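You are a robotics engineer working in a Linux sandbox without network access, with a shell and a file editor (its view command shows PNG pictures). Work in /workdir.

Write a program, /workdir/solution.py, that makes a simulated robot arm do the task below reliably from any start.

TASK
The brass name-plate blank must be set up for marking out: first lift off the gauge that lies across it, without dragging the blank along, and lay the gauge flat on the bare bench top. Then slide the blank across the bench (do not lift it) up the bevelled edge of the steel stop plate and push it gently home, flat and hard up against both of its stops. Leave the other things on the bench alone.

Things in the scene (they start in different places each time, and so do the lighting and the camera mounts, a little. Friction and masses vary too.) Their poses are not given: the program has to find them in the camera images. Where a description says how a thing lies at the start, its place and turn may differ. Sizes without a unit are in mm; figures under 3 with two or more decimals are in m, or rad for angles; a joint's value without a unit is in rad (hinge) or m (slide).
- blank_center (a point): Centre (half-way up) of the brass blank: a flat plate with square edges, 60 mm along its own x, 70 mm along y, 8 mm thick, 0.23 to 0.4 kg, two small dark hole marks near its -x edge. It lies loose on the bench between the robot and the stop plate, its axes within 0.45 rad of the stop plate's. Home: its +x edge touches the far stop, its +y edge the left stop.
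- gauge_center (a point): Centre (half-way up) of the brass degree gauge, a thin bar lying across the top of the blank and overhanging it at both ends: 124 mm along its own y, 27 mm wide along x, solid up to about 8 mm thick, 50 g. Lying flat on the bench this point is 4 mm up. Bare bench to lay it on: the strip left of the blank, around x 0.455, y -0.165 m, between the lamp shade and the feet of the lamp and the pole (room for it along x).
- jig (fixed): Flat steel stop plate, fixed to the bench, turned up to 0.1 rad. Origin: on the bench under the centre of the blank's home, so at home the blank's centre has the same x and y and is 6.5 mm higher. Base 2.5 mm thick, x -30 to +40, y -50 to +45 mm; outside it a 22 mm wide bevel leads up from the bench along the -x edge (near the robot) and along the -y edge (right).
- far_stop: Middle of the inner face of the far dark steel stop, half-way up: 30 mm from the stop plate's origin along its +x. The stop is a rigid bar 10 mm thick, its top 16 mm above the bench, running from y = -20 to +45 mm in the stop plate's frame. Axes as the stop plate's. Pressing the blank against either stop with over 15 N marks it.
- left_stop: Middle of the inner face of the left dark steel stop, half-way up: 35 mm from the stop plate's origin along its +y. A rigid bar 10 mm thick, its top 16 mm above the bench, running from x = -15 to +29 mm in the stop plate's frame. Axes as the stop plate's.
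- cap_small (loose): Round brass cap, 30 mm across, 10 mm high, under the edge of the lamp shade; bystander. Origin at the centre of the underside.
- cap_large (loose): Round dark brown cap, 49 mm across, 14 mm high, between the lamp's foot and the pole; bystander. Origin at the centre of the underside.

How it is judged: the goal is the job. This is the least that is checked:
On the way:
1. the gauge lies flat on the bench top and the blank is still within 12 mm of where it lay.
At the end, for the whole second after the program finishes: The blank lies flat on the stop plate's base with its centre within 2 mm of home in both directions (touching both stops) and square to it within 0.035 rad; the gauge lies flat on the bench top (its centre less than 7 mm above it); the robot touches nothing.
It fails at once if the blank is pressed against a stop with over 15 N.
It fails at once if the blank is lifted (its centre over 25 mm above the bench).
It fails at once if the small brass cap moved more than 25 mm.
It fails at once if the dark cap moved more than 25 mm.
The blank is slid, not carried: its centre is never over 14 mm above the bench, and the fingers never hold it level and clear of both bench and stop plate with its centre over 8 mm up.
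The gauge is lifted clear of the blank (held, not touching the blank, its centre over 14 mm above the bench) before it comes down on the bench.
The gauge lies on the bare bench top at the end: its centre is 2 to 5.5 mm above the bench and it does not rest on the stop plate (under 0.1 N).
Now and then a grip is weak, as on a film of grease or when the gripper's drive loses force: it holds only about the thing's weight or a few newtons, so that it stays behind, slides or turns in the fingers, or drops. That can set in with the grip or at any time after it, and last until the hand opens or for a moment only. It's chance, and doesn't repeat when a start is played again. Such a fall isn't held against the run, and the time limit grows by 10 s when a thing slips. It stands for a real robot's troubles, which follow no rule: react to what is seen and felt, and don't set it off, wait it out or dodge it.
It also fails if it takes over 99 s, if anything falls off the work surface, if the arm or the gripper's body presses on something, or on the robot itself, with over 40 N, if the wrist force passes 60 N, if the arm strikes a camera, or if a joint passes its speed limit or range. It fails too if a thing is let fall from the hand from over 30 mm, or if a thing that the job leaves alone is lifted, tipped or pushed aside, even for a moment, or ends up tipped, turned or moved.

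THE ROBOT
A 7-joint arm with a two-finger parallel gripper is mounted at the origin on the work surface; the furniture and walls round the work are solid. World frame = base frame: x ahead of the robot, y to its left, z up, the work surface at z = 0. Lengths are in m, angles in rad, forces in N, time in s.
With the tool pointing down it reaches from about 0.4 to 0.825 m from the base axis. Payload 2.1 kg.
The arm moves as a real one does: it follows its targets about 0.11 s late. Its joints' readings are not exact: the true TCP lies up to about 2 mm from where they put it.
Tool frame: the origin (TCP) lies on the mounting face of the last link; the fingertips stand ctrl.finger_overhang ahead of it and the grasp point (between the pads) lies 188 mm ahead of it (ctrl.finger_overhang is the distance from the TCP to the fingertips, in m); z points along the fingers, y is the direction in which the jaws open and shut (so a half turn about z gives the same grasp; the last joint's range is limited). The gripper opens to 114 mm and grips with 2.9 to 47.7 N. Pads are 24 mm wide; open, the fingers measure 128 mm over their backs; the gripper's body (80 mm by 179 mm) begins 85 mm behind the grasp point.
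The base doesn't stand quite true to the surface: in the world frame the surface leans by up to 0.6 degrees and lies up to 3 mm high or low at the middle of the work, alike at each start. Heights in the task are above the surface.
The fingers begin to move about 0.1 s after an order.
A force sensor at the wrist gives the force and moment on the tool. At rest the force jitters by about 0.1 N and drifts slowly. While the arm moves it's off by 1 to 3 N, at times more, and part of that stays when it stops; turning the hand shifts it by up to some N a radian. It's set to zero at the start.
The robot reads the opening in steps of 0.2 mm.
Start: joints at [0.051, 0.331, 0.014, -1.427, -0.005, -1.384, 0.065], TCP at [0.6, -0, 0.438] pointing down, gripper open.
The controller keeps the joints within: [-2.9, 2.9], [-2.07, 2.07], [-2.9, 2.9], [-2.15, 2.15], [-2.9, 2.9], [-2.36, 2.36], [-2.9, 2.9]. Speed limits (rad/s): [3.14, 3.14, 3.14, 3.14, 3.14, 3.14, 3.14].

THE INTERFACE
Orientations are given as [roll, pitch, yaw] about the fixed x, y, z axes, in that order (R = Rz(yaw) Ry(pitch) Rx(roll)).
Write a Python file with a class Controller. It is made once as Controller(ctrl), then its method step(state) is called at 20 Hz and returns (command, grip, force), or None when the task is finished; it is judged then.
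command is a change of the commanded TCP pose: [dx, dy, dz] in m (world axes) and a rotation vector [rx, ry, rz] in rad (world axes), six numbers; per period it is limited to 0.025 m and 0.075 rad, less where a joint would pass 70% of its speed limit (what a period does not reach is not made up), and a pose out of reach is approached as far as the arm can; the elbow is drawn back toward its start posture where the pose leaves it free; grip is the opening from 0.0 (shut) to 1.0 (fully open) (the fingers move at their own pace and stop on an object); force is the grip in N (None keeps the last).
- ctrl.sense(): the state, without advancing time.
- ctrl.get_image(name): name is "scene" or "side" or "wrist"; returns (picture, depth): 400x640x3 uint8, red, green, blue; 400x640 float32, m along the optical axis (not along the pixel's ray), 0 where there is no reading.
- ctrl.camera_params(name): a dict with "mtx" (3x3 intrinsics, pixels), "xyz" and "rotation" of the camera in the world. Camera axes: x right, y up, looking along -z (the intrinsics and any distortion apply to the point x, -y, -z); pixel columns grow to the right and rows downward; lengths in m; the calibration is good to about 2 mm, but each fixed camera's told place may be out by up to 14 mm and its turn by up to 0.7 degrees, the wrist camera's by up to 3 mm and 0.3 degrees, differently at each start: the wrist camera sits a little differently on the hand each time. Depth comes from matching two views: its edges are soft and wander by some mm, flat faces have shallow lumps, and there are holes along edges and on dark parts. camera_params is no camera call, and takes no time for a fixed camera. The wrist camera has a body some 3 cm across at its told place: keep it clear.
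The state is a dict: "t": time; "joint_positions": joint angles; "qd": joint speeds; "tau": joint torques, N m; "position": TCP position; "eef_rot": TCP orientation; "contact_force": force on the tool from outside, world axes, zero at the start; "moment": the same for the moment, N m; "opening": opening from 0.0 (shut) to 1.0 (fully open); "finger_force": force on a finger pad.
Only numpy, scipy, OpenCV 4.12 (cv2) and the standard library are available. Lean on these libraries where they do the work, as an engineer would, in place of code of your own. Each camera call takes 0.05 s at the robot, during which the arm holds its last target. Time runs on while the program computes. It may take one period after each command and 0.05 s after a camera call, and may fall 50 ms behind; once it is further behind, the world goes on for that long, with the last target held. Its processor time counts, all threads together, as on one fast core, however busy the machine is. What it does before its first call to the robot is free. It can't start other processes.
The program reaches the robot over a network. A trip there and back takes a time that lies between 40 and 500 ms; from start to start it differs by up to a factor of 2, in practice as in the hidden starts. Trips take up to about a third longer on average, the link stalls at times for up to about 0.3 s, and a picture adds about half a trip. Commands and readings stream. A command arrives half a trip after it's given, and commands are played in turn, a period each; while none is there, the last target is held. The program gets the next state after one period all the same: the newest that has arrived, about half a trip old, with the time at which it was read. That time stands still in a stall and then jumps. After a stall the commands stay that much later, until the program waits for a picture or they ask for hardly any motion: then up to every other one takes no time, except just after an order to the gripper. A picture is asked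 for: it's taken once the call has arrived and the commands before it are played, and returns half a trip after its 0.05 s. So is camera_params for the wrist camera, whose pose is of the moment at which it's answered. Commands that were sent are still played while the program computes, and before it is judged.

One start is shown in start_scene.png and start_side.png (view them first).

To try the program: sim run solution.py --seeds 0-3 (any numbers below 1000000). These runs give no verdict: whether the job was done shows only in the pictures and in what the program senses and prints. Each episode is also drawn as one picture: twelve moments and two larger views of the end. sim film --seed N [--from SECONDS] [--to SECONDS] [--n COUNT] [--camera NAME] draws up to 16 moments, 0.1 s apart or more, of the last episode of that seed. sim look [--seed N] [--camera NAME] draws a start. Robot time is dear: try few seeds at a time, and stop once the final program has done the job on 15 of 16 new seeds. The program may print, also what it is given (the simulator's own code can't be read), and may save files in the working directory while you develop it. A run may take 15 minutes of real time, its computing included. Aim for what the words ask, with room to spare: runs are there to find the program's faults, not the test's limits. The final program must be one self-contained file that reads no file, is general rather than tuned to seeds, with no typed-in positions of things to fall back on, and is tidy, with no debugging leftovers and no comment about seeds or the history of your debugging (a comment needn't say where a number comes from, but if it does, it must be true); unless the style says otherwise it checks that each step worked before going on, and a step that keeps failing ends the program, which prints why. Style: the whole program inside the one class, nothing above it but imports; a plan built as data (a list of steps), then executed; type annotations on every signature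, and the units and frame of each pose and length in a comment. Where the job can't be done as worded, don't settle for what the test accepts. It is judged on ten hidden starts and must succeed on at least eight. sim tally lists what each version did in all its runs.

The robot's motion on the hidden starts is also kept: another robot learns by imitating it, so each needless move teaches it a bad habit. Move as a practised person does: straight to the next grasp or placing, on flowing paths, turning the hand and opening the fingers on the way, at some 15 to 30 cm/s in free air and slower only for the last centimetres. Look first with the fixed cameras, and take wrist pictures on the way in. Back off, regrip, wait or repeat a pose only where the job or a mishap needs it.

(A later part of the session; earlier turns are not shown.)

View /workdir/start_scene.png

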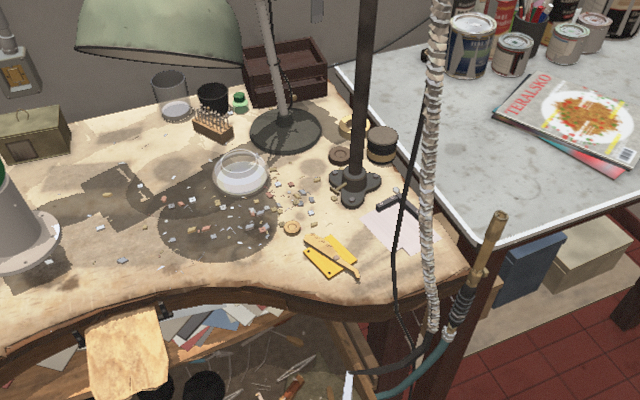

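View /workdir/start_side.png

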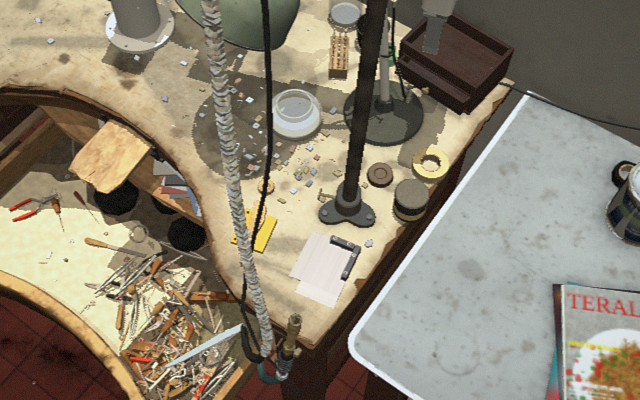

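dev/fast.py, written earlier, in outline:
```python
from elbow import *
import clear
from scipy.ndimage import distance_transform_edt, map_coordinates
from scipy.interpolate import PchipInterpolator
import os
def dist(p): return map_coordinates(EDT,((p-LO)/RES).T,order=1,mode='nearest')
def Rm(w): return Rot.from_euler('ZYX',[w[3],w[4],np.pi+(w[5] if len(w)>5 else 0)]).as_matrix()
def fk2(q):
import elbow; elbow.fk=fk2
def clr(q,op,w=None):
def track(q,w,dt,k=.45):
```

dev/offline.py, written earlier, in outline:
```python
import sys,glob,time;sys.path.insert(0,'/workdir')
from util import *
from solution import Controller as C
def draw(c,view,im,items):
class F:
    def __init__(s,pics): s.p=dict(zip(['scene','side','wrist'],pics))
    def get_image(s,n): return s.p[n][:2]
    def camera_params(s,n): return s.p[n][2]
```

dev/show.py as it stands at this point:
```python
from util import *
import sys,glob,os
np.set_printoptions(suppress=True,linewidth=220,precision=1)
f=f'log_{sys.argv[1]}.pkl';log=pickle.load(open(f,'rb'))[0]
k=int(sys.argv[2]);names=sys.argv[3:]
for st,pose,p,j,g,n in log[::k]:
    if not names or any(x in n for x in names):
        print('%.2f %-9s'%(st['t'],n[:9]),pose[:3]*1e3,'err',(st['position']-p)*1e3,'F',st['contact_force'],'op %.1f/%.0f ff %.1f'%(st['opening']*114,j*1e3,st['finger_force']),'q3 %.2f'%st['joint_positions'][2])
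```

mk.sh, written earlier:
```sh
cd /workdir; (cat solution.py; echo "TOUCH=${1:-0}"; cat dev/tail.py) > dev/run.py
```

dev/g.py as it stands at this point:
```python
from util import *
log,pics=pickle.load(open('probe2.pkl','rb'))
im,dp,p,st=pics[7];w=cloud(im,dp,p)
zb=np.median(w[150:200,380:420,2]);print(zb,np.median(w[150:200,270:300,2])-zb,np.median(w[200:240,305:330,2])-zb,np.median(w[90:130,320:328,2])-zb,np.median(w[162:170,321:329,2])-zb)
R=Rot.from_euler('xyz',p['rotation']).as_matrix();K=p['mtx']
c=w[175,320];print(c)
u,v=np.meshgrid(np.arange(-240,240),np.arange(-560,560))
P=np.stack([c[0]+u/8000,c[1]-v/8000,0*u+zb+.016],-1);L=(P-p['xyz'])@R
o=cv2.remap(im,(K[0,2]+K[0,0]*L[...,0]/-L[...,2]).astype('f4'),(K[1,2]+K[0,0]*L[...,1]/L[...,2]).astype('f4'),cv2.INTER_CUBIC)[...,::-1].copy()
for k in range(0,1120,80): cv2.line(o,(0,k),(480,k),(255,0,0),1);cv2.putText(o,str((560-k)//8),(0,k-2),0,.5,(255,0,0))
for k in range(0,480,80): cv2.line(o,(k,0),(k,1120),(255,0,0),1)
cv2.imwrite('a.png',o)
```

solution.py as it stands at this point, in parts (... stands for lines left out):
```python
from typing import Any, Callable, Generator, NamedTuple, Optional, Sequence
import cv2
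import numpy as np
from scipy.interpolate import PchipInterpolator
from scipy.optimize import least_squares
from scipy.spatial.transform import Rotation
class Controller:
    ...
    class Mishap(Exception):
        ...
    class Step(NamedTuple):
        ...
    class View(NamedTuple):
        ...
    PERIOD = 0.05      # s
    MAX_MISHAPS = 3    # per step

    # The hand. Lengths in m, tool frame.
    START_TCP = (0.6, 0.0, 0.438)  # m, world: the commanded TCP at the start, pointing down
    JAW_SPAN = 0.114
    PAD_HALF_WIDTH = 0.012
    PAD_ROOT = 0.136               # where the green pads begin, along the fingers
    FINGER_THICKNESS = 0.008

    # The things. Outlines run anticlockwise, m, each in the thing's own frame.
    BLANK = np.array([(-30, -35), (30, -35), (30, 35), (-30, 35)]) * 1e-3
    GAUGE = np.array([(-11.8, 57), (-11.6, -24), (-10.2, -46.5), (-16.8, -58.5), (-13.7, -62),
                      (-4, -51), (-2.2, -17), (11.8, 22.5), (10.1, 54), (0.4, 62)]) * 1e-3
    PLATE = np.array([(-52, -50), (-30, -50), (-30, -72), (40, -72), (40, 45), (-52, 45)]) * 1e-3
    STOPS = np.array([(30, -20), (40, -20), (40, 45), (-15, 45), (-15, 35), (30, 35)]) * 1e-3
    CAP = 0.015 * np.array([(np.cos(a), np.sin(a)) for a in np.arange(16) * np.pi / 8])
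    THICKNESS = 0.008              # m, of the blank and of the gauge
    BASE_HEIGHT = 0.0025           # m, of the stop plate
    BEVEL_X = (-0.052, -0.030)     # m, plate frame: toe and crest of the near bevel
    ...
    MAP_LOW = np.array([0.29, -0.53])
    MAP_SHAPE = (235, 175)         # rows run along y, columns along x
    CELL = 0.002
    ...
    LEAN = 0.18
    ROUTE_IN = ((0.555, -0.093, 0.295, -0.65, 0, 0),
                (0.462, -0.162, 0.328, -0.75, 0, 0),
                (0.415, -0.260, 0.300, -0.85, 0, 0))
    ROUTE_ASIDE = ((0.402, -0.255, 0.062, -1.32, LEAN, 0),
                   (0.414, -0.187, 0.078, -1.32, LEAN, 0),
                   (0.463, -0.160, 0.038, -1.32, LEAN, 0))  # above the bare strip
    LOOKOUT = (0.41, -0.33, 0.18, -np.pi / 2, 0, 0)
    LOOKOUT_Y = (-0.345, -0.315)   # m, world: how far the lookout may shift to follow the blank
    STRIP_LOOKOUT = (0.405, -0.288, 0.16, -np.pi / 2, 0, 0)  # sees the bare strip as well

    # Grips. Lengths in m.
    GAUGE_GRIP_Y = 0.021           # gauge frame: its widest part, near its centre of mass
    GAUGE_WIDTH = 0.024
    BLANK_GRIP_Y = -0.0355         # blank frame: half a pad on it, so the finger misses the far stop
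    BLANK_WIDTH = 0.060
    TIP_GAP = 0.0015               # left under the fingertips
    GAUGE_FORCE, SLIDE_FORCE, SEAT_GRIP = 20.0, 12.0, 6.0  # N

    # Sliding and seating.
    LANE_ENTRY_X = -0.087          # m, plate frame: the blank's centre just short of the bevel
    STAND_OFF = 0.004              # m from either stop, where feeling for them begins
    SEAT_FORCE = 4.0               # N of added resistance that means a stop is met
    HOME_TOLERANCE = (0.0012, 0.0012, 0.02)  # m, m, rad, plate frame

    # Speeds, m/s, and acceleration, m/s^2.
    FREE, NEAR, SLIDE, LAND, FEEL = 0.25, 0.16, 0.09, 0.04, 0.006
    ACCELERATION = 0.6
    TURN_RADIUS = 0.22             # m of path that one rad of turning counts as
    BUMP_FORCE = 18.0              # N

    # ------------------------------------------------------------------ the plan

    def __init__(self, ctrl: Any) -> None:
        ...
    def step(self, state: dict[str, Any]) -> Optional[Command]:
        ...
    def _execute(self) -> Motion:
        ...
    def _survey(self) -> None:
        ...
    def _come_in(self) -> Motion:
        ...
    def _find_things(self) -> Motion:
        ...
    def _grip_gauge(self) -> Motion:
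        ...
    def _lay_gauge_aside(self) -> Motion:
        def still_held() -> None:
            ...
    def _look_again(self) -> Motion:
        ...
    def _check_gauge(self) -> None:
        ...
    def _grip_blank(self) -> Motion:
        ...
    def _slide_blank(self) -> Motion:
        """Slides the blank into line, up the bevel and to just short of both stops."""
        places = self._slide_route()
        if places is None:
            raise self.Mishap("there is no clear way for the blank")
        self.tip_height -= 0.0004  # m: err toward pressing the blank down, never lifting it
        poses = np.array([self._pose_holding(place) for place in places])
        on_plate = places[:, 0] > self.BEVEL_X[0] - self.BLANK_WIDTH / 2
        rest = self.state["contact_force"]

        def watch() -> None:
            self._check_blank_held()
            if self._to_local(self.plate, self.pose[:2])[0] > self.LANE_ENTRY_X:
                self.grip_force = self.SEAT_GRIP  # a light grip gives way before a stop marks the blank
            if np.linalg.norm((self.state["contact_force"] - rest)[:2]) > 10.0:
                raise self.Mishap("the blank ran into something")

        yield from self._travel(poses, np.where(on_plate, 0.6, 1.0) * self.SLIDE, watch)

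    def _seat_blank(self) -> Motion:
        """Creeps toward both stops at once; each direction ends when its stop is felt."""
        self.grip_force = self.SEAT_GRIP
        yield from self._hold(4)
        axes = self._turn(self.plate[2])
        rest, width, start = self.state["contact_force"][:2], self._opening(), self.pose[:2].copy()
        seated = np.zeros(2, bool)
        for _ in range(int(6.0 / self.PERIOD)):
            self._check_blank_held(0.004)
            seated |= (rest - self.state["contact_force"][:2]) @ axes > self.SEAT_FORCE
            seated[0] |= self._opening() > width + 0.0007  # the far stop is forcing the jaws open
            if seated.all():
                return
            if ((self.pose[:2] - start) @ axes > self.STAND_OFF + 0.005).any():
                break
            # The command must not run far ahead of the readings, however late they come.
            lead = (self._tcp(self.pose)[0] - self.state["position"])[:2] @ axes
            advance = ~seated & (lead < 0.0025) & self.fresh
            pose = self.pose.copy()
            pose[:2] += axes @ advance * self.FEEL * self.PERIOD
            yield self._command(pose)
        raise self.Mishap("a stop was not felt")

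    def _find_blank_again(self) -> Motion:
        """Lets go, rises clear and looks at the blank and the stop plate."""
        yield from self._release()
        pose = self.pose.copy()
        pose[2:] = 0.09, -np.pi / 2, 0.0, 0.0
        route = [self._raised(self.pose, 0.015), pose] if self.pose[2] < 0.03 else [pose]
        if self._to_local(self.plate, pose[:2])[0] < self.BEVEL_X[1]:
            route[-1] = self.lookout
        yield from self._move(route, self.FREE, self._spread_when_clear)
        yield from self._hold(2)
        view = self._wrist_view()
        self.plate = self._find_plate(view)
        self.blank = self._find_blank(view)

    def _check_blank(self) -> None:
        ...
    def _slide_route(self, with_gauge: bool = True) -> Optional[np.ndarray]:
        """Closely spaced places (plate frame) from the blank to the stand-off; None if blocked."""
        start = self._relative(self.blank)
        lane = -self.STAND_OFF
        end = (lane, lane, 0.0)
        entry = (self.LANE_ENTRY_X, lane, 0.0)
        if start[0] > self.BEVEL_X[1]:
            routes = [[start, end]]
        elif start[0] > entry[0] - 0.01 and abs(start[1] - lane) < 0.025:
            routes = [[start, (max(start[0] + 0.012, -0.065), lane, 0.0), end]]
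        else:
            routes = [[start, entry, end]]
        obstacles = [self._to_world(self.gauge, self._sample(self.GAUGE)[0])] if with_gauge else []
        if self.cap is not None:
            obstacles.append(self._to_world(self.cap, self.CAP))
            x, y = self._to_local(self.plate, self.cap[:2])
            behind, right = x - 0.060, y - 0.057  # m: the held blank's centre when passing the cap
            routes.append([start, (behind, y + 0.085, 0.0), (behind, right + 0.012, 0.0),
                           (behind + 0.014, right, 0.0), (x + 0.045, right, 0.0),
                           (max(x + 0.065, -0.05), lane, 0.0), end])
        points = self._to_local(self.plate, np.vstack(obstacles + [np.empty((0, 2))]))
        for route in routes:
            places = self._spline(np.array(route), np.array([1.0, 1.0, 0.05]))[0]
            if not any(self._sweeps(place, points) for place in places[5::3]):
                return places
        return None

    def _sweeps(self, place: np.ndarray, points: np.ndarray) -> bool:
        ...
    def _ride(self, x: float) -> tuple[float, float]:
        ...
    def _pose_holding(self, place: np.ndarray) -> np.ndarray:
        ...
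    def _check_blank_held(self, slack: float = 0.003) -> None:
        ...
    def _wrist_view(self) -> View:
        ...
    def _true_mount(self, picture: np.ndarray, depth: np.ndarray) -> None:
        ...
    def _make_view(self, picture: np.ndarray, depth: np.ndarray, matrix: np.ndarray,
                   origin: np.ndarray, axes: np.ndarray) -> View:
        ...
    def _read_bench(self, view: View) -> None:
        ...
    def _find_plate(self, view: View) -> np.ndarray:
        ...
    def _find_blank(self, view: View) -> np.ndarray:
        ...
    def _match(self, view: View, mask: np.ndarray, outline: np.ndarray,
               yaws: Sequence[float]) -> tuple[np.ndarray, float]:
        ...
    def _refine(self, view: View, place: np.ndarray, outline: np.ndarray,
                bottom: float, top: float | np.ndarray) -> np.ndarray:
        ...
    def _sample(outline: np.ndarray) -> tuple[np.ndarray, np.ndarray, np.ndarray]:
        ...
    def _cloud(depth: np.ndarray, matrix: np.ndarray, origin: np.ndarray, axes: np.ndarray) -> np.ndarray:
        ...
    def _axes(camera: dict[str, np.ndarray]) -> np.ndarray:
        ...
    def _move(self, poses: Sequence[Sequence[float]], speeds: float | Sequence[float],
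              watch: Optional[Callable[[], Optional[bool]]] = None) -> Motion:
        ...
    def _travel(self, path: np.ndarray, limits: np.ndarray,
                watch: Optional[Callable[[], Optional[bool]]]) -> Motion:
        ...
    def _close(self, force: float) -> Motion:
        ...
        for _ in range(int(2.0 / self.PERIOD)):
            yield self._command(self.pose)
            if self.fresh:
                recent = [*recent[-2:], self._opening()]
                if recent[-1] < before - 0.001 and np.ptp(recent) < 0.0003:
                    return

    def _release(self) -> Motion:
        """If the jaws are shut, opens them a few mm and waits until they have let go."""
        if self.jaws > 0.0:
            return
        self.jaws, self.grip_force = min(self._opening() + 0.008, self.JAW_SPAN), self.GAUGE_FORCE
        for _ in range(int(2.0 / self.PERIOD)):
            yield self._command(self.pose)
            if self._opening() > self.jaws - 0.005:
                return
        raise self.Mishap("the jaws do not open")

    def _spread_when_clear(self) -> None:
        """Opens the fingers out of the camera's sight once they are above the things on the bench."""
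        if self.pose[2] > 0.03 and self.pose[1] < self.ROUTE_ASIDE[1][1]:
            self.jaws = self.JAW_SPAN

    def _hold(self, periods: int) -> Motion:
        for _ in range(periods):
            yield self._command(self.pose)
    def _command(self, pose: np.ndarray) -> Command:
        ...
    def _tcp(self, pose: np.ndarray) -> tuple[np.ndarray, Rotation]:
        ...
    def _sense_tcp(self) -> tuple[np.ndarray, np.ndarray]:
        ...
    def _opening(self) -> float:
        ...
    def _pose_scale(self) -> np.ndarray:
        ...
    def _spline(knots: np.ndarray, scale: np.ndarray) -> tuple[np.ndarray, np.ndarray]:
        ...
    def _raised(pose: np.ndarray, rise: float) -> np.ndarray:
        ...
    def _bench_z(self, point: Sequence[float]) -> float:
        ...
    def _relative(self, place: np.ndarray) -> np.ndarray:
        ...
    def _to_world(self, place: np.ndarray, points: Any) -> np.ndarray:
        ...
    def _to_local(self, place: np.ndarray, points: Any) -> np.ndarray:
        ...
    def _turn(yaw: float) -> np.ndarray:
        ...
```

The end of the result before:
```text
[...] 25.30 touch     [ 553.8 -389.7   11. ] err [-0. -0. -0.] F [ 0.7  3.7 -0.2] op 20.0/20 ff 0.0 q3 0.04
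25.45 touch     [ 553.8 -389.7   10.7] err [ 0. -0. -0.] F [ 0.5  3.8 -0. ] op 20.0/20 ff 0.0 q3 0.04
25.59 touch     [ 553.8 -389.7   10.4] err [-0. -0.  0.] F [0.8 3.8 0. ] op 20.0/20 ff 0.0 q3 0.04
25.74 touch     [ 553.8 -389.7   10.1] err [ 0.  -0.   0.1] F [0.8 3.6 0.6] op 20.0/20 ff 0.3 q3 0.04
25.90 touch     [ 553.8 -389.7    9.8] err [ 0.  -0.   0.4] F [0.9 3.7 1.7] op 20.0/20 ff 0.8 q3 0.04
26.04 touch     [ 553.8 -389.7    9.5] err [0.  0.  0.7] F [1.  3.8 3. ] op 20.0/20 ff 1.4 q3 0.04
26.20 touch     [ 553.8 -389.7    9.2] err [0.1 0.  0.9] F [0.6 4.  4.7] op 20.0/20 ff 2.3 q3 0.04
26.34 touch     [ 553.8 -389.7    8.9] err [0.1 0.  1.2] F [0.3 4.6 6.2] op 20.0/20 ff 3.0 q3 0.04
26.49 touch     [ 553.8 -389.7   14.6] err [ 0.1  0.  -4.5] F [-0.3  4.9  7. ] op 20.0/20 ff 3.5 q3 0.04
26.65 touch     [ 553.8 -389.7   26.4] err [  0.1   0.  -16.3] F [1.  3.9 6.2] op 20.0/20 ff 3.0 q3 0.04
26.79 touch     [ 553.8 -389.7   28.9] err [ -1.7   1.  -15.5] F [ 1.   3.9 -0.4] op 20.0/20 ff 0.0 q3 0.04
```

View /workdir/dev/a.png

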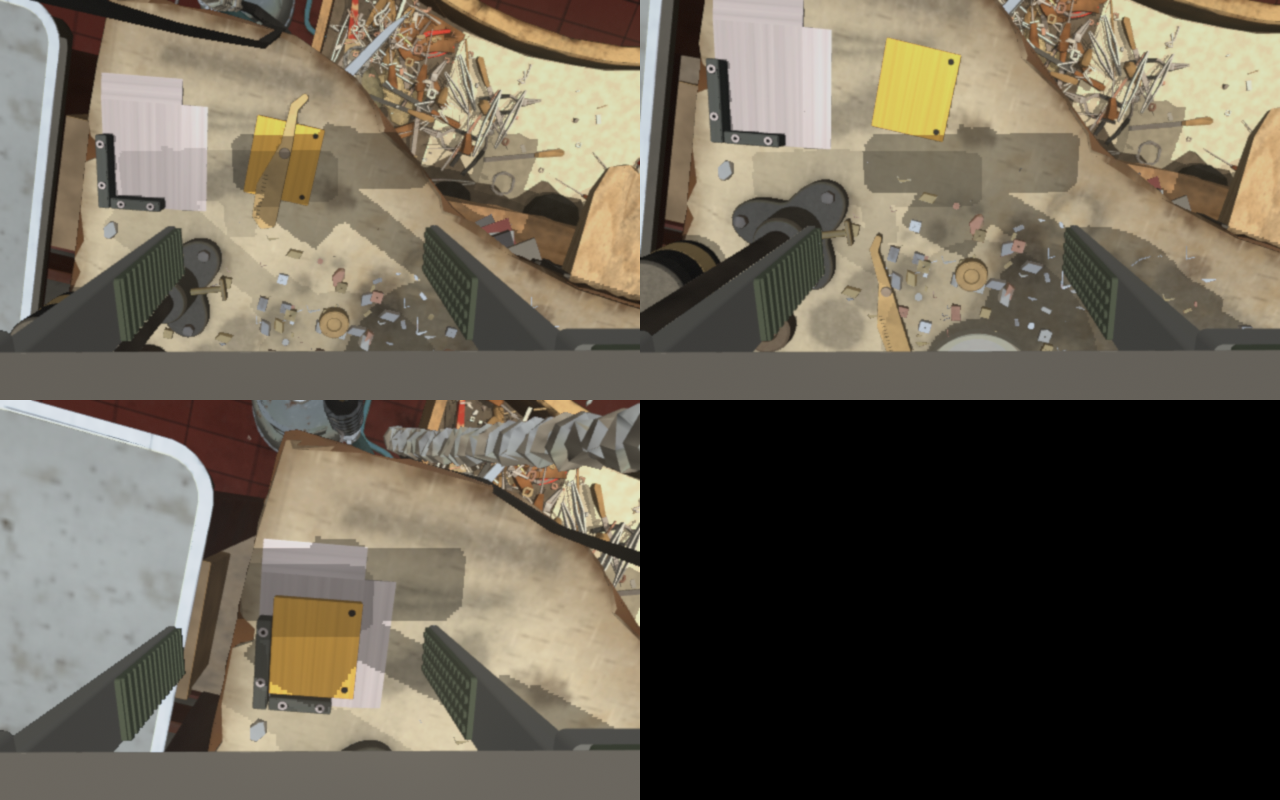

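```bash
cd /workdir/dev; cat > xt.py <<'E'
from fast import *
import sys
np.set_printoptions(suppress=True,linewidth=220,precision=2)
def analyse(f,verbose=False):
    log=pickle.load(open(f,'rb'))[0];Pc=np.array([l[2] for l in log]);out={}
    for i,(st,pose,p,j,g,n) in enumerate(log):
        seg=Pc[max(0,i-16):i+1];D=np.vstack([np.linspace(a,b,12) for a,b in zip(seg[:-1],seg[1:])]+[seg[-1:]]);d=st['position']-D;e=d[np.argmin(np.linalg.norm(d,axis=1))]
        c=clr(st['joint_positions'],st['opening']*.114);c.pop('fing');k=min(c,key=c.get)
        o=out.setdefault(n,[0,1,'']);o[0]=max(o[0],np.linalg.norm(e))
        if c[k]<o[1]:o[1:]=c[k],k
        if verbose and n in verbose: print('%.2f'%st['t'],e*1e3,st['joint_positions'],st['tau'],k,int(c[k]*1e3))
    print(f,' | '.join('%s xt%.0f %s%.0f'%(n,o[0]*1e3,o[2],o[1]*1e3) for n,o in out.items()))
if __name__=='__main__': analyse(f'log_{sys.argv[1]}.pkl',sys.argv[2:])
E
python xt.py 0.4340_-0.3649 "find blank"; cd ..; sim film --seed 4 --from 20.6 --to 22.1 --n 12 --camera wrist
```

```text
20.74 [-2.87 -2.32 -0.43] [-0.6   0.68  0.03 -1.45 -0.03 -1.02  1.1 ] [  2.85 -19.2    4.87  10.42   1.4    0.91   0.05] upper 26
20.79 [-2.88 -2.33 -0.43] [-0.6   0.68  0.03 -1.45 -0.03 -1.02  1.1 ] [  2.81 -19.19   4.91  10.42   1.4    0.89   0.09] upper 26
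20.85 [-2.86 -2.32 -0.4 ] [-0.6   0.68  0.03 -1.45 -0.03 -1.02  1.1 ] [  2.81 -19.21   4.94  10.4    1.42   0.9    0.07] upper 26
20.90 [-2.86 -2.31 -0.41] [-0.6   0.68  0.03 -1.45 -0.03 -1.02  1.1 ] [  2.76 -19.22   4.95  10.44   1.41   0.94   0.06] upper 26
20.95 [-2.79 -2.22 -0.47] [-0.6   0.68  0.03 -1.45 -0.03 -1.02  1.1 ] [  2.75 -19.2    4.87  10.41   1.39   0.89   0.13] upper 26
21.00 [-1.37 -0.95 -1.  ] [-0.59  0.68  0.04 -1.45 -0.03 -1.02  1.1 ] [  2.74 -21.09   2.11  10.41   1.16   0.63   0.09] upper 25
21.04 [-0.44  0.35 -1.47] [-0.59  0.68  0.04 -1.45 -0.03 -1.02  1.1 ] [  2.61 -21.43   1.25  10.49   0.99   0.71   0.05] upper 25
21.10 [-0.16  0.45 -1.6 ] [-0.59  0.68  0.04 -1.45 -0.03 -1.02  1.1 ] [  2.41 -21.19   2.3   10.64   0.91   0.58   0.03] upper 25
21.15 [-0.02  0.58 -1.62] [-0.59  0.68  0.04 -1.45 -0.03 -1.02  1.11] [  2.24 -22.7    2.23  11.01   0.96   0.46   0.06] upper 25
21.19 [ 0.01  0.64 -1.62] [-0.59  0.68  0.04 -1.45 -0.03 -1.02  1.11] [  2.1  -25.85   2.26  11.44   0.99   0.01  -0.06] upper 25
21.25 [ 0.1   0.63 -1.47] [-0.59  0.68  0.04 -1.45 -0.03 -1.02  1.11] [  1.84 -33.83   2.31  11.83   0.95  -0.28  -0.17] upper 25
21.29 [ 0.16  0.59 -1.16] [-0.59  0.68  0.04 -1.44 -0.03 -1.02  1.11] [  1.65 -37.73   2.26  13.55   1.04  -0.27  -0.2 ] upper 25
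21.35 [0.2  0.61 0.09] [-0.59  0.68  0.04 -1.44 -0.03 -1.03  1.11] [  1.64 -40.4    2.22  14.01   1.07  -0.82  -0.24] upper 26
21.40 [0.64 0.63 0.14] [-0.59  0.67  0.04 -1.44 -0.03 -1.04  1.1 ] [  1.3  -37.54   1.93  12.58   0.98  -0.84  -0.19] upper 28
21.44 [ 1.55  2.39 -0.17] [-0.59  0.66  0.04 -1.43 -0.02 -1.05  1.09] [  0.34 -32.74   0.96  11.54   0.19  -0.26  -0.04] upper 30
21.49 [4.33 6.32 0.3 ] [-0.59  0.65  0.05 -1.43 -0.02 -1.07  1.09] [ -1.04 -32.1   -0.89  11.73  -0.54  -0.16  -0.07] upper 34
21.55 [ 8.07  9.53 -0.21] [-0.59  0.64  0.05 -1.42 -0.02 -1.08  1.09] [ -3.09 -30.75  -2.73  11.3   -0.76  -0.25  -0.06] upper 38
21.59 [8.56 9.2  0.3 ] [-0.59  0.63  0.06 -1.41 -0.02 -1.1   1.08] [ -2.17 -30.78  -0.48  10.67  -0.51  -0.37  -0.04] upper 40
21.65 [7.84 8.54 0.15] [-0.59  0.62  0.06 -1.4  -0.02 -1.12  1.06] [ -1.25 -29.54   0.06  11.06  -0.5   -0.23  -0.07] upper 43
21.69 [7.4  8.04 0.2 ] [-0.6   0.61  0.06 -1.4  -0.02 -1.13  1.06] [ -1.39 -29.44  -0.05  11.05  -0.5   -0.28  -0.05] upper 45
21.74 [6.73 7.38 0.18] [-0.6   0.61  0.06 -1.39 -0.03 -1.14  1.05] [ -1.35 -29.25  -0.08  11.07  -0.53  -0.25  -0.05] upper 47
21.79 [5.87 6.56 0.05] [-0.6   0.6   0.06 -1.39 -0.03 -1.15  1.04] [ -1.8  -29.21  -0.28  11.2   -0.6   -0.26  -0.04] upper 49
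21.84 [4.68 5.27 0.06] [-0.6   0.6   0.06 -1.38 -0.03 -1.16  1.03] [ -1.29 -29.27  -0.09  11.27  -0.52  -0.24  -0.04] upper 50
log_0.4340_-0.3649.pkl come in xt4 cam24 | find things xt2 wrist48 | grip gauge xt3 wrist48 | lay gauge aside xt2 body11 | look again xt3 body9 | grip blank xt4 body11 | slide blank xt2 upper31 | seat blank xt4 upper26 | find blank xt13 upper26 | touch xt5 wrist33
picture: /workdir/pics/part_0_4.png
```

```bash
cd /workdir; python - <<'E'
s=open('solution.py').read()
a=s.index("    def _seat_blank(");b=s.index("    def _find_blank_again(")
s=s[:a]+'''    def _seat_blank(self) -> Motion:
        """Creeps toward both stops at once; each direction ends when its stop is felt."""
        self.grip_force = self.SEAT_GRIP
        yield from self._hold(3)
        axes = self._turn(self.plate[2])
        rest, home = self.state["contact_force"][:2], self._pose_holding(np.zeros(3))
        seated = np.zeros(2, bool)
        for _ in range(int(3.0 / self.PERIOD)):
            self._check_blank_held()
            beyond = (self.pose - home)[:2] @ axes
            resistance = (rest - self.state["contact_force"][:2]) @ axes
            seated |= resistance > np.where(beyond > 0.0, self.SEAT_FORCE, self.EARLY_SEAT_FORCE)
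            if seated.all() or (beyond > self.MAX_OVERTRAVEL).any():
                break
            # The command must not run far ahead of the readings, however late they come.
            lead = (self._tcp(self.pose)[0] - self.state["position"])[:2] @ axes
            pose = self.pose.copy()
            pose[:2] += axes @ (~seated & (lead < 0.004) & self.fresh) * self.FEEL * self.PERIOD
            yield self._command(pose)

        # The arm is sprung against the stops: it eases off as the jaws open, so the fingers part cleanly.
        self.jaws = self.BLANK_WIDTH + 0.014
        for pose in np.linspace(self.pose, self._pose_holding(np.array([-0.001, -0.002, 0.0])), 6)[1:]:
            yield self._command(pose)
        yield from self._await_open()
        if not seated.all():
            raise self.Mishap("a stop was not felt")

'''+s[b:]
a=s.index("    def _release(");b=s.index("    def _spread_when_clear(")
s=s[:a]+'''    def _release(self) -> Motion:
        """If the jaws are shut, opens them a few mm."""
        if self.jaws == 0.0:
            self.jaws = min(self._opening() + 0.008, self.JAW_SPAN)
            yield from self._await_open()

    def _await_open(self) -> Motion:
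        for _ in range(int(2.0 / self.PERIOD)):
            if self._opening() > self.jaws - 0.007:
                return
            yield self._command(self.pose)
        raise self.Mishap("the jaws do not open")

'''+s[b:]
s=s.replace('''    STAND_OFF = 0.004              # m from either stop, where feeling for them begins
    SEAT_FORCE = 4.0               # N of added resistance that means a stop is met
''','''    LANE_Y = -0.005                # m, plate frame: its centre as it passes the left stop's end
    STAND_OFF = 0.002              # m from either stop, where feeling for them begins
    SEAT_FORCE = (2.0, 3.5)        # N of added resistance that means the far, the left stop is met
    EARLY_SEAT_FORCE = 6.0         # N that means the same before the stop is due
    MAX_OVERTRAVEL = 0.009         # m past home, where feeling is given up
''')
s=s.replace('''        lane = -self.STAND_OFF
        end = (lane, lane, 0.0)
''','''        lane = self.LANE_Y
        past_stop_end, end = (-0.035, lane, 0.0), (-self.STAND_OFF, -self.STAND_OFF, 0.0)
''')
s=s.replace("[[start, (max(start[0] + 0.012, -0.065), lane, 0.0), end]]","[[start, (min(max(start[0] + 0.012, -0.065), -0.04), lane, 0.0), past_stop_end, end]]")
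s=s.replace("if start[0] > self.BEVEL_X[1]:","if start[0] > -0.045:  # m: it is already alongside the left stop")
s=s.replace("[[start, entry, end]]","[[start, entry, past_stop_end, end]]")
s=s.replace("(max(x + 0.065, -0.05), lane, 0.0), end])","(max(x + 0.065, -0.05), lane, 0.0), end])")
s=s.replace("PAD_ROOT = 0.136 ","PAD_ROOT = 0.137 ").replace("0.04, 0.006","0.04, 0.008").replace("self.tip_height -= 0.0004","self.tip_height -= 0.0003")
s=s.replace("(0.405, -0.288, 0.16,","(0.413, -0.290, 0.14,")
open('solution.py','w').write(s)
E
cd dev; python - <<'E'
from fast import *
L=.18
q=sim(Q0,[(.42,-.33,.04,-1.57,L),(.463,-.16,.005,-1.32,L)],5,.05)[0];q[2]=.06
for e in [(.413,-.29,.14,-1.57,0),(.405,-.29,.14,-1.57,0),(.405,-.29,.14,-1.4,0),(.41,-.285,.16,-1.4,0.0),(.41,-.275,.14,-1.45,0.08)]:
  q1=sim(q,[(.402,-.255,.112,-1.32,L),e],1.,.08)[0];print(e,{k:int(v*1e3) for k,v in clr(q1,.114).items()})
A=[];AC=[]
log,pics=pickle.load(open('probe2.pkl','rb'))
for im,dp,p,st in pics:
    if p['mtx'][0,0]>420 and st['position'][2]<.3:
        w,c=clean(im,dp,p);Lc=(w-st['position'])@Rot.from_euler('xyz',st['eef_rot']).as_matrix();m=(np.abs(Lc[:,:2])<.12).all(1)&(Lc[:,2]>-.05)&(Lc[:,2]<.2);A.append(Lc[m]);AC.append(c[m])
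A=np.vstack(A);AC=np.vstack(AC)
cv2.imwrite('a.png',np.hstack([plot(A,AC,(1,0),(-.125,-.125),(.125,.125),2400,-A[:,2])[:590],plot(A,AC,(0,2),(-.125,-.05),(.125,.2),2400,A[:,1])[:590]]))
E
sh mk.sh 1; cd ..; sim run dev/run.py --seeds 2,3,5
```

View /workdir/dev/a.png

```text
(0.413, -0.29, 0.14, -1.57, 0) {'fore': 88, 'wrist': 54, 'link': 57, 'upper': 119, 'body': 16, 'cam': 123, 'fing': 51}
(0.405, -0.29, 0.14, -1.57, 0) {'fore': 94, 'wrist': 62, 'link': 52, 'upper': 120, 'body': 16, 'cam': 120, 'fing': 59}
(0.405, -0.29, 0.14, -1.4, 0) {'fore': 94, 'wrist': 62, 'link': 52, 'upper': 119, 'body': 27, 'cam': 124, 'fing': 60}
(0.41, -0.285, 0.16, -1.4, 0.0) {'fore': 79, 'wrist': 54, 'link': 56, 'upper': 120, 'body': 22, 'cam': 122, 'fing': 55}
(0.41, -0.275, 0.14, -1.45, 0.08) {'fore': 88, 'wrist': 51, 'link': 57, 'upper': 117, 'body': 25, 'cam': 125, 'fing': 53}
seed 2: ran (23.8 s, 0.57 s of it while the program computed)
  peaks (forces smoothed over 0.04 s; joint_speed as a share of its limit): {'wrist_N': 8.12, 'joint_speed': 0.29}
  printed:
    The blank is seen +0.3 mm, +0.8 mm, -0.000 rad from home.
    touch at 0.43 mm
    Done: the gauge lies aside and the blank is home.
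    log 0.4115_-0.2946 survey@0.0 come in@0.3 find things@3.3 grip gauge@3.6 lay gauge aside@5.9 look again@8.9 check gauge@10.9 grip blank@10.9 slide blank@12.9 seat blank@15.9 find blank@17.5 check blank@18.6 touch@18.6
seed 3: ran (24.94 s, 0.59 s of it while the program computed)
  peaks (forces smoothed over 0.04 s; joint_speed as a share of its limit): {'wrist_N': 7.53, 'joint_speed': 0.28}
  printed:
    The blank is seen +0.3 mm, +0.5 mm, +0.001 rad from home.
    touch at -1.23 mm
    Done: the gauge lies aside and the blank is home.
    log 0.4568_-0.4175 survey@0.0 come in@0.2 find things@3.3 grip gauge@3.6 lay gauge aside@5.7 look again@9.2 check gauge@11.3 grip blank@11.3 slide blank@13.6 seat blank@16.2 find blank@17.8 check blank@18.9 touch@18.9
seed 5: ran (24.67 s, 0.56 s of it while the program computed)
  peaks (forces smoothed over 0.04 s; joint_speed as a share of its limit): {'wrist_N': 7.97, 'joint_speed': 0.34}
  printed:
    The blank is seen +0.4 mm, +1.0 mm, -0.001 rad from home.
    touch at -0.61 mm
    Done: the gauge lies aside and the blank is home.
    log 0.4469_-0.4246 survey@0.0 come in@0.2 find things@3.2 grip gauge@3.5 lay gauge aside@5.7 look again@9.4 check gauge@11.4 grip blank@11.4 slide blank@13.7 seat blank@16.5 find blank@18.0 check blank@19.0 touch@19.0
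seed 2 drawn, picture: /workdir/pics/film_19_2.png
seed 3 drawn, picture: /workdir/pics/film_19_3.png
seed 5 drawn, picture: /workdir/pics/film_19_5.png
3 run
```

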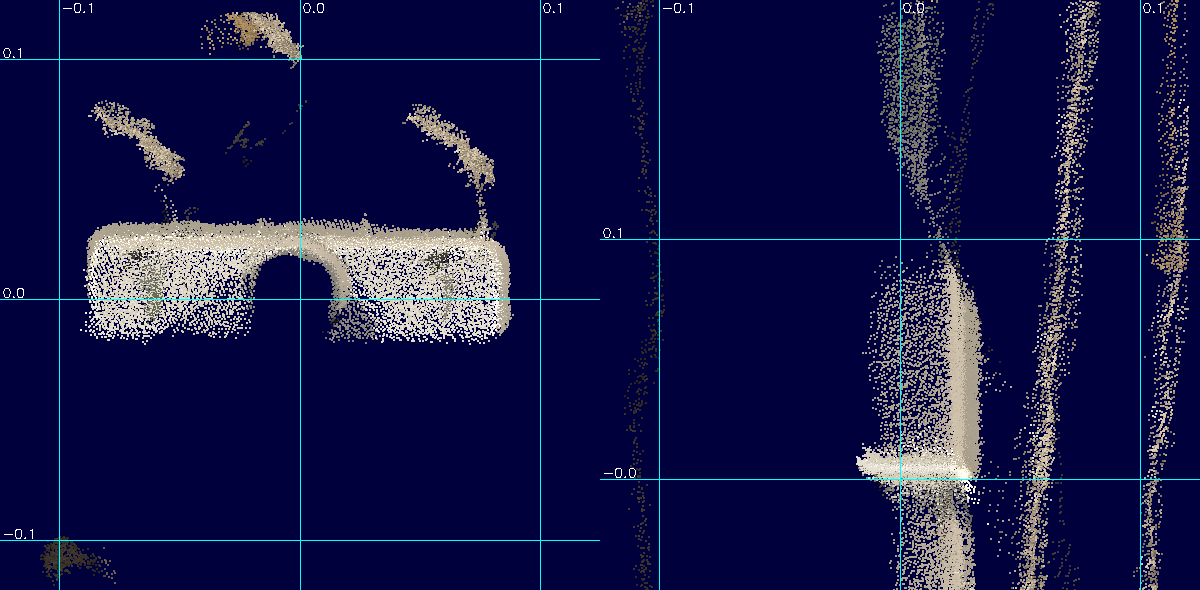

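```bash
cd /workdir/dev; cat > fin.py <<'E'
from offline import *
np.set_printoptions(suppress=True,linewidth=220,precision=2)
I=[]
for k in sys.argv[1:]:
    log,pics,notes,M=pickle.load(open(f'log_{k}.pkl','rb'));n,im,dp,st=pics[-1]
    c=C(type('x',(),{'finger_overhang':.199}));R=Rot.from_euler('xyz',st['eef_rot']).as_matrix()
    v=c._make_view(im,dp,M['m'],st['position']+R@M['o'],R@M['a']);c.plate=c._find_plate(v);c.blank=c._find_blank(v);print(c._relative(c.blank)*1e3,'plate est diffs',[(n[3]-c.plate)*1e3 for n in notes if n[0] in('grip gauge','grip blank')],v.bench*1e3,M['b']*1e3)
    o=cv2.resize(im[...,::-1],None,fx=4,fy=4,interpolation=cv2.INTER_CUBIC)
    for pl,ol,h,col in [(c.plate,c.PLATE,0,(255,0,255)),(c.plate,c.STOPS,.016,(0,255,0)),(c.blank,c.BLANK,.0105,(255,0,0)),(c.blank,c.BLANK,.0025,(0,0,255))]:
        p=c._to_world(pl,ol);P=np.c_[p,p@v.bench[:2]+v.bench[2]+h];u=(P-v.origin)@v.axes@v.matrix.T;u=u[:,:2]/u[:,2:]*4+1.5
        cv2.polylines(o,[(u*16).astype('i4')],True,col,1,cv2.LINE_AA,4)
    I.append(o[500:1360,940:1640])
cv2.imwrite('a.png',np.hstack(I[:3]))
E
python fin.py 0.4115_-0.2946 0.4568_-0.4175 0.4469_-0.4246; for k in 0.4115_-0.2946 0.4568_-0.4175 0.4469_-0.4246; do python xt.py $k; done; python show.py 0.4568_-0.4175 2 slide seat "find blank"
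```

View /workdir/dev/a.png

```text
[ 0.33  0.76 -0.03] plate est diffs [array([-0.39,  0.05, -2.69]), array([-0.89, -0.93, -4.4 ])] [-5.08 -0.87  3.03] [-4.96  0.74  2.18]
[0.27 0.52 0.81] plate est diffs [array([0.41, 0.61, 1.81]), array([-0.47, -0.48,  0.63])] [0.95 3.45 2.32] [0.65 2.36 1.56]
[ 0.36  0.96 -0.8 ] plate est diffs [array([-0.05, -0.33, -0.81]), array([-0.88, -1.31, -0.83])] [-0.86  2.36  2.59] [-1.33  1.32  1.6 ]
log_0.4115_-0.2946.pkl come in xt5 cam24 | find things xt1 wrist31 | grip gauge xt1 body13 | lay gauge aside xt2 body10 | look again xt3 body8 | grip blank xt3 body16 | slide blank xt2 fore26 | seat blank xt1 upper32 | find blank xt3 upper32 | touch xt3 upper40
log_0.4568_-0.4175.pkl come in xt4 cam24 | find things xt2 wrist48 | grip gauge xt3 upper36 | lay gauge aside xt3 body11 | look again xt3 body8 | grip blank xt4 body16 | slide blank xt2 upper34 | seat blank xt1 upper30 | find blank xt5 upper30 | touch xt2 wrist32
log_0.4469_-0.4246.pkl come in xt4 cam24 | find things xt2 wrist49 | grip gauge xt3 wrist48 | lay gauge aside xt2 body11 | look again xt3 body9 | grip blank xt4 body16 | slide blank xt3 upper32 | seat blank xt1 upper28 | find blank xt4 upper28 | touch xt3 wrist26
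13.60 slide bla [ 448.  -453.1    2.7] err [ 0.2 -0.7 -0. ] F [ 0.  -1.6  1.6] op 59.9/0 ff 12.0 q3 -0.06
13.70 slide bla [ 447.9 -449.9    2.7] err [ 0.4 -4.  -0.1] F [ 0.3 -1.7  3.8] op 59.9/0 ff 12.0 q3 -0.06
13.80 slide bla [ 448.  -444.8    2.7] err [ 0.4 -9.  -0.2] F [ 0. -2.  7.] op 59.9/0 ff 12.0 q3 -0.05
13.90 slide bla [ 448.3 -439.7    2.7] err [ -0.1 -13.3  -0.2] F [-0.1 -2.3  6.9] op 59.9/0 ff 12.0 q3 -0.05
14.00 slide bla [ 448.7 -434.6    2.7] err [ -0.5 -15.4  -0.1] F [-0.1 -3.2  6.1] op 59.9/0 ff 12.0 q3 -0.04
14.10 slide bla [ 449.3 -429.5    2.8] err [ -1.4 -16.   -0.2] F [-0.5 -3.   5.8] op 59.9/0 ff 12.0 q3 -0.03
14.20 slide bla [ 449.9 -424.3    2.8] err [ -2.2 -16.5  -0.2] F [ 0.1 -3.3  5.1] op 59.9/0 ff 12.0 q3 -0.03
14.30 slide bla [ 450.7 -419.1    2.8] err [ -3.1 -17.1  -0.2] F [ 0.6 -3.   5.7] op 59.9/0 ff 12.0 q3 -0.02
14.40 slide bla [ 451.4 -415.3    2.8] err [ -3.6 -16.3  -0.2] F [-0.  -3.7  5.7] op 59.9/0 ff 12.0 q3 -0.01
14.50 slide bla [ 452.3 -414.6    2.8] err [ -4.  -12.   -0.2] F [-0.2 -3.   5.6] op 59.9/0 ff 12.0 q3 -0.00
14.60 slide bla [ 457.5 -414.5    2.8] err [-8.  -7.4 -0.2] F [-0.5 -3.6  5.7] op 59.9/0 ff 12.0 q3 0.00
14.71 slide bla [ 462.3 -414.4    3.1] err [-10.4  -5.1  -0.5] F [-1.1 -2.8  5.8] op 60.1/0 ff 6.0 q3 0.01
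14.80 slide bla [ 467.2 -414.3    3.4] err [-13.2  -4.9  -0.7] F [-1.  -2.9  3.2] op 60.1/0 ff 6.0 q3 0.00
14.91 slide bla [ 472.1 -414.2    3.7] err [-13.9  -3.3  -1. ] F [-2.  -2.4  2.7] op 60.1/0 ff 6.0 q3 0.01
15.00 slide bla [ 477.  -414.1    4. ] err [-11.9  -1.7  -1. ] F [-1.5 -2.1  3.1] op 60.1/0 ff 6.0 q3 0.01
15.10 slide bla [ 482.  -414.     4.3] err [-10.4   0.6  -1.1] F [-0.8 -1.7  5.6] op 60.1/0 ff 6.0 q3 0.02
15.20 slide bla [ 487.1 -413.9    4.7] err [-12.7   1.3  -1.2] F [-1.3 -1.5  4.9] op 60.1/0 ff 6.0 q3 0.03
15.30 slide bla [ 492.1 -413.8    4.9] err [-16.    0.2  -1.3] F [-2.4 -1.7  4.4] op 60.1/0 ff 6.0 q3 0.03
15.40 slide bla [ 497.2 -413.7    5.1] err [-16.2  -0.2  -1.3] F [-1.5 -1.3  2.9] op 60.1/0 ff 6.0 q3 0.03
15.51 slide bla [ 502.3 -413.6    5.3] err [-15.2   0.3  -1. ] F [-0.9 -1.4  3.8] op 60.1/0 ff 6.0 q3 0.03
15.60 slide bla [ 507.4 -413.5    5.3] err [-15.8   0.2  -0.8] F [-1.5 -1.   3.5] op 60.1/0 ff 6.0 q3 0.03
15.70 slide bla [ 512.6 -413.1    5.3] err [-15.   -0.1  -0.6] F [-0.4 -1.8  4. ] op 60.1/0 ff 6.0 q3 0.03
15.80 slide bla [ 517.9 -412.6    5.3] err [-14.   -0.7  -0.5] F [-1.2 -1.6  4.2] op 60.1/0 ff 6.0 q3 0.03
15.90 slide bla [ 523.1 -411.9    5.3] err [-13.4  -1.4  -0.4] F [-1.9 -1.4  4.1] op 60.1/0 ff 6.0 q3 0.03
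16.00 slide bla [ 528.4 -411.2    5.4] err [-13.5  -2.   -0.4] F [-0.9 -2.   3.8] op 60.1/0 ff 6.0 q3 0.03
16.10 slide bla [ 533.7 -410.4    5.4] err [-13.5  -2.2  -0.4] F [-1.7 -1.6  3.4] op 60.1/0 ff 6.0 q3 0.03
16.20 slide bla [ 536.5 -410.     5.4] err [-11.1  -1.9  -0.4] F [-1.3 -1.7  4.3] op 60.1/0 ff 6.0 q3 0.03
16.30 seat blan [ 536.5 -410.     5.4] err [-5.8 -1.1 -0.4] F [-1.3 -2.1  5. ] op 60.1/0 ff 6.0 q3 0.03
16.40 seat blan [ 536.9 -409.6    5.4] err [-1.7 -0.7 -0.4] F [-1.7 -2.3  4.6] op 60.1/0 ff 6.0 q3 0.04
16.50 seat blan [ 537.7 -408.8    5.4] err [-1.2 -1.2 -0.4] F [-1.5 -2.   4.6] op 60.1/0 ff 6.0 q3 0.04
16.60 seat blan [ 538.4 -408.     5.4] err [-1.9 -2.  -0.4] F [-1.8 -1.8  4.2] op 60.1/0 ff 6.0 q3 0.04
16.70 seat blan [ 539.2 -407.2    5.4] err [-2.4 -2.6 -0.4] F [-1.5 -2.4  4.4] op 60.1/0 ff 6.0 q3 0.04
16.80 seat blan [ 540.  -406.3    5.4] err [-2.3 -2.7 -0.4] F [-1.2 -2.4  3.4] op 60.1/0 ff 6.0 q3 0.04
16.90 seat blan [ 540.8 -405.5    5.4] err [-2.4 -2.8 -0.4] F [-1.3 -2.9  3.7] op 60.1/0 ff 6.0 q3 0.04
17.00 seat blan [ 541.6 -404.7    5.4] err [-3.  -3.4 -0.4] F [-1.1 -2.8  3.4] op 60.1/0 ff 6.0 q3 0.03
17.10 seat blan [ 542.4 -403.9    5.4] err [-3.6 -4.1 -0.4] F [-0.8 -3.   2.8] op 60.1/0 ff 6.0 q3 0.03
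17.20 seat blan [ 543.2 -403.5    5.4] err [-4.1 -4.2 -0.4] F [-1.5 -4.1  2.6] op 60.1/0 ff 6.0 q3 0.03
17.30 seat blan [ 543.6 -403.1    5.4] err [-4.1 -4.4 -0.4] F [-2.3 -5.7  2.3] op 60.1/0 ff 6.0 q3 0.03
17.40 seat blan [ 544.  -403.1    5.4] err [-4.3 -4.4 -0.4] F [-3.4 -6.4  1.8] op 60.1/0 ff 6.0 q3 0.03
17.50 seat blan [ 542.7 -404.5    5.4] err [-2.8 -3.  -0.4] F [-3.8 -6.4  2.4] op 60.1/74 ff 6.0 q3 0.03
17.60 seat blan [ 540.1 -407.2    5.4] err [-0.1 -0.2 -0.4] F [-3.8 -6.3  2.6] op 60.1/74 ff 6.0 q3 0.03
17.70 seat blan [ 537.5 -410.     5.4] err [ 2.5  2.6 -0.4] F [-3.8 -6.3  2.5] op 60.1/74 ff 6.0 q3 0.03
17.80 find blan [ 537.5 -410.     6.1] err [ 5.2  5.9 -1.9] F [-2.8 -4.8  1.1] op 68.3/74 ff 0.3 q3 0.04
17.90 find blan [ 537.5 -410.    11.3] err [ 5.8  6.5 -7.7] F [-1.8 -2.7 -0.4] op 73.3/74 ff 0.0 q3 0.04
18.00 find blan [ 537.5 -410.    21.9] err [  6.8   7.4 -18.3] F [ 0.7 -0.9 -0.5] op 74.0/74 ff 0.0 q3 0.04
18.10 find blan [ 537.5 -410.    37.8] err [  5.3   5.7 -33.4] F [-0.8 -1.5 -0.9] op 74.0/74 ff 0.0 q3 0.04
18.20 find blan [ 537.5 -410.    57.7] err [  2.7   4.4 -46.4] F [ 0.4 -2.2 -1.1] op 74.0/114 ff 0.0 q3 0.04
18.31 find blan [ 537.5 -410.    73.5] err [  0.8   2.4 -46.2] F [ 0.3 -0.5  0.2] op 74.0/114 ff 0.0 q3 0.04
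18.40 find blan [ 537.5 -410.    84.1] err [  0.    0.3 -38.9] F [-0.7 -1.5 -0.5] op 77.0/114 ff 0.0 q3 0.04
18.51 find blan [ 537.5 -410.    89.3] err [ -0.4  -1.2 -24. ] F [ 1.5 -1.9  0.9] op 89.8/114 ff 0.0 q3 0.04
18.60 find blan [ 537.5 -410.    90. ] err [ -0.3  -1.  -12.3] F [ 0.6 -0.8 -0. ] op 101.9/114 ff 0.0 q3 0.04
```

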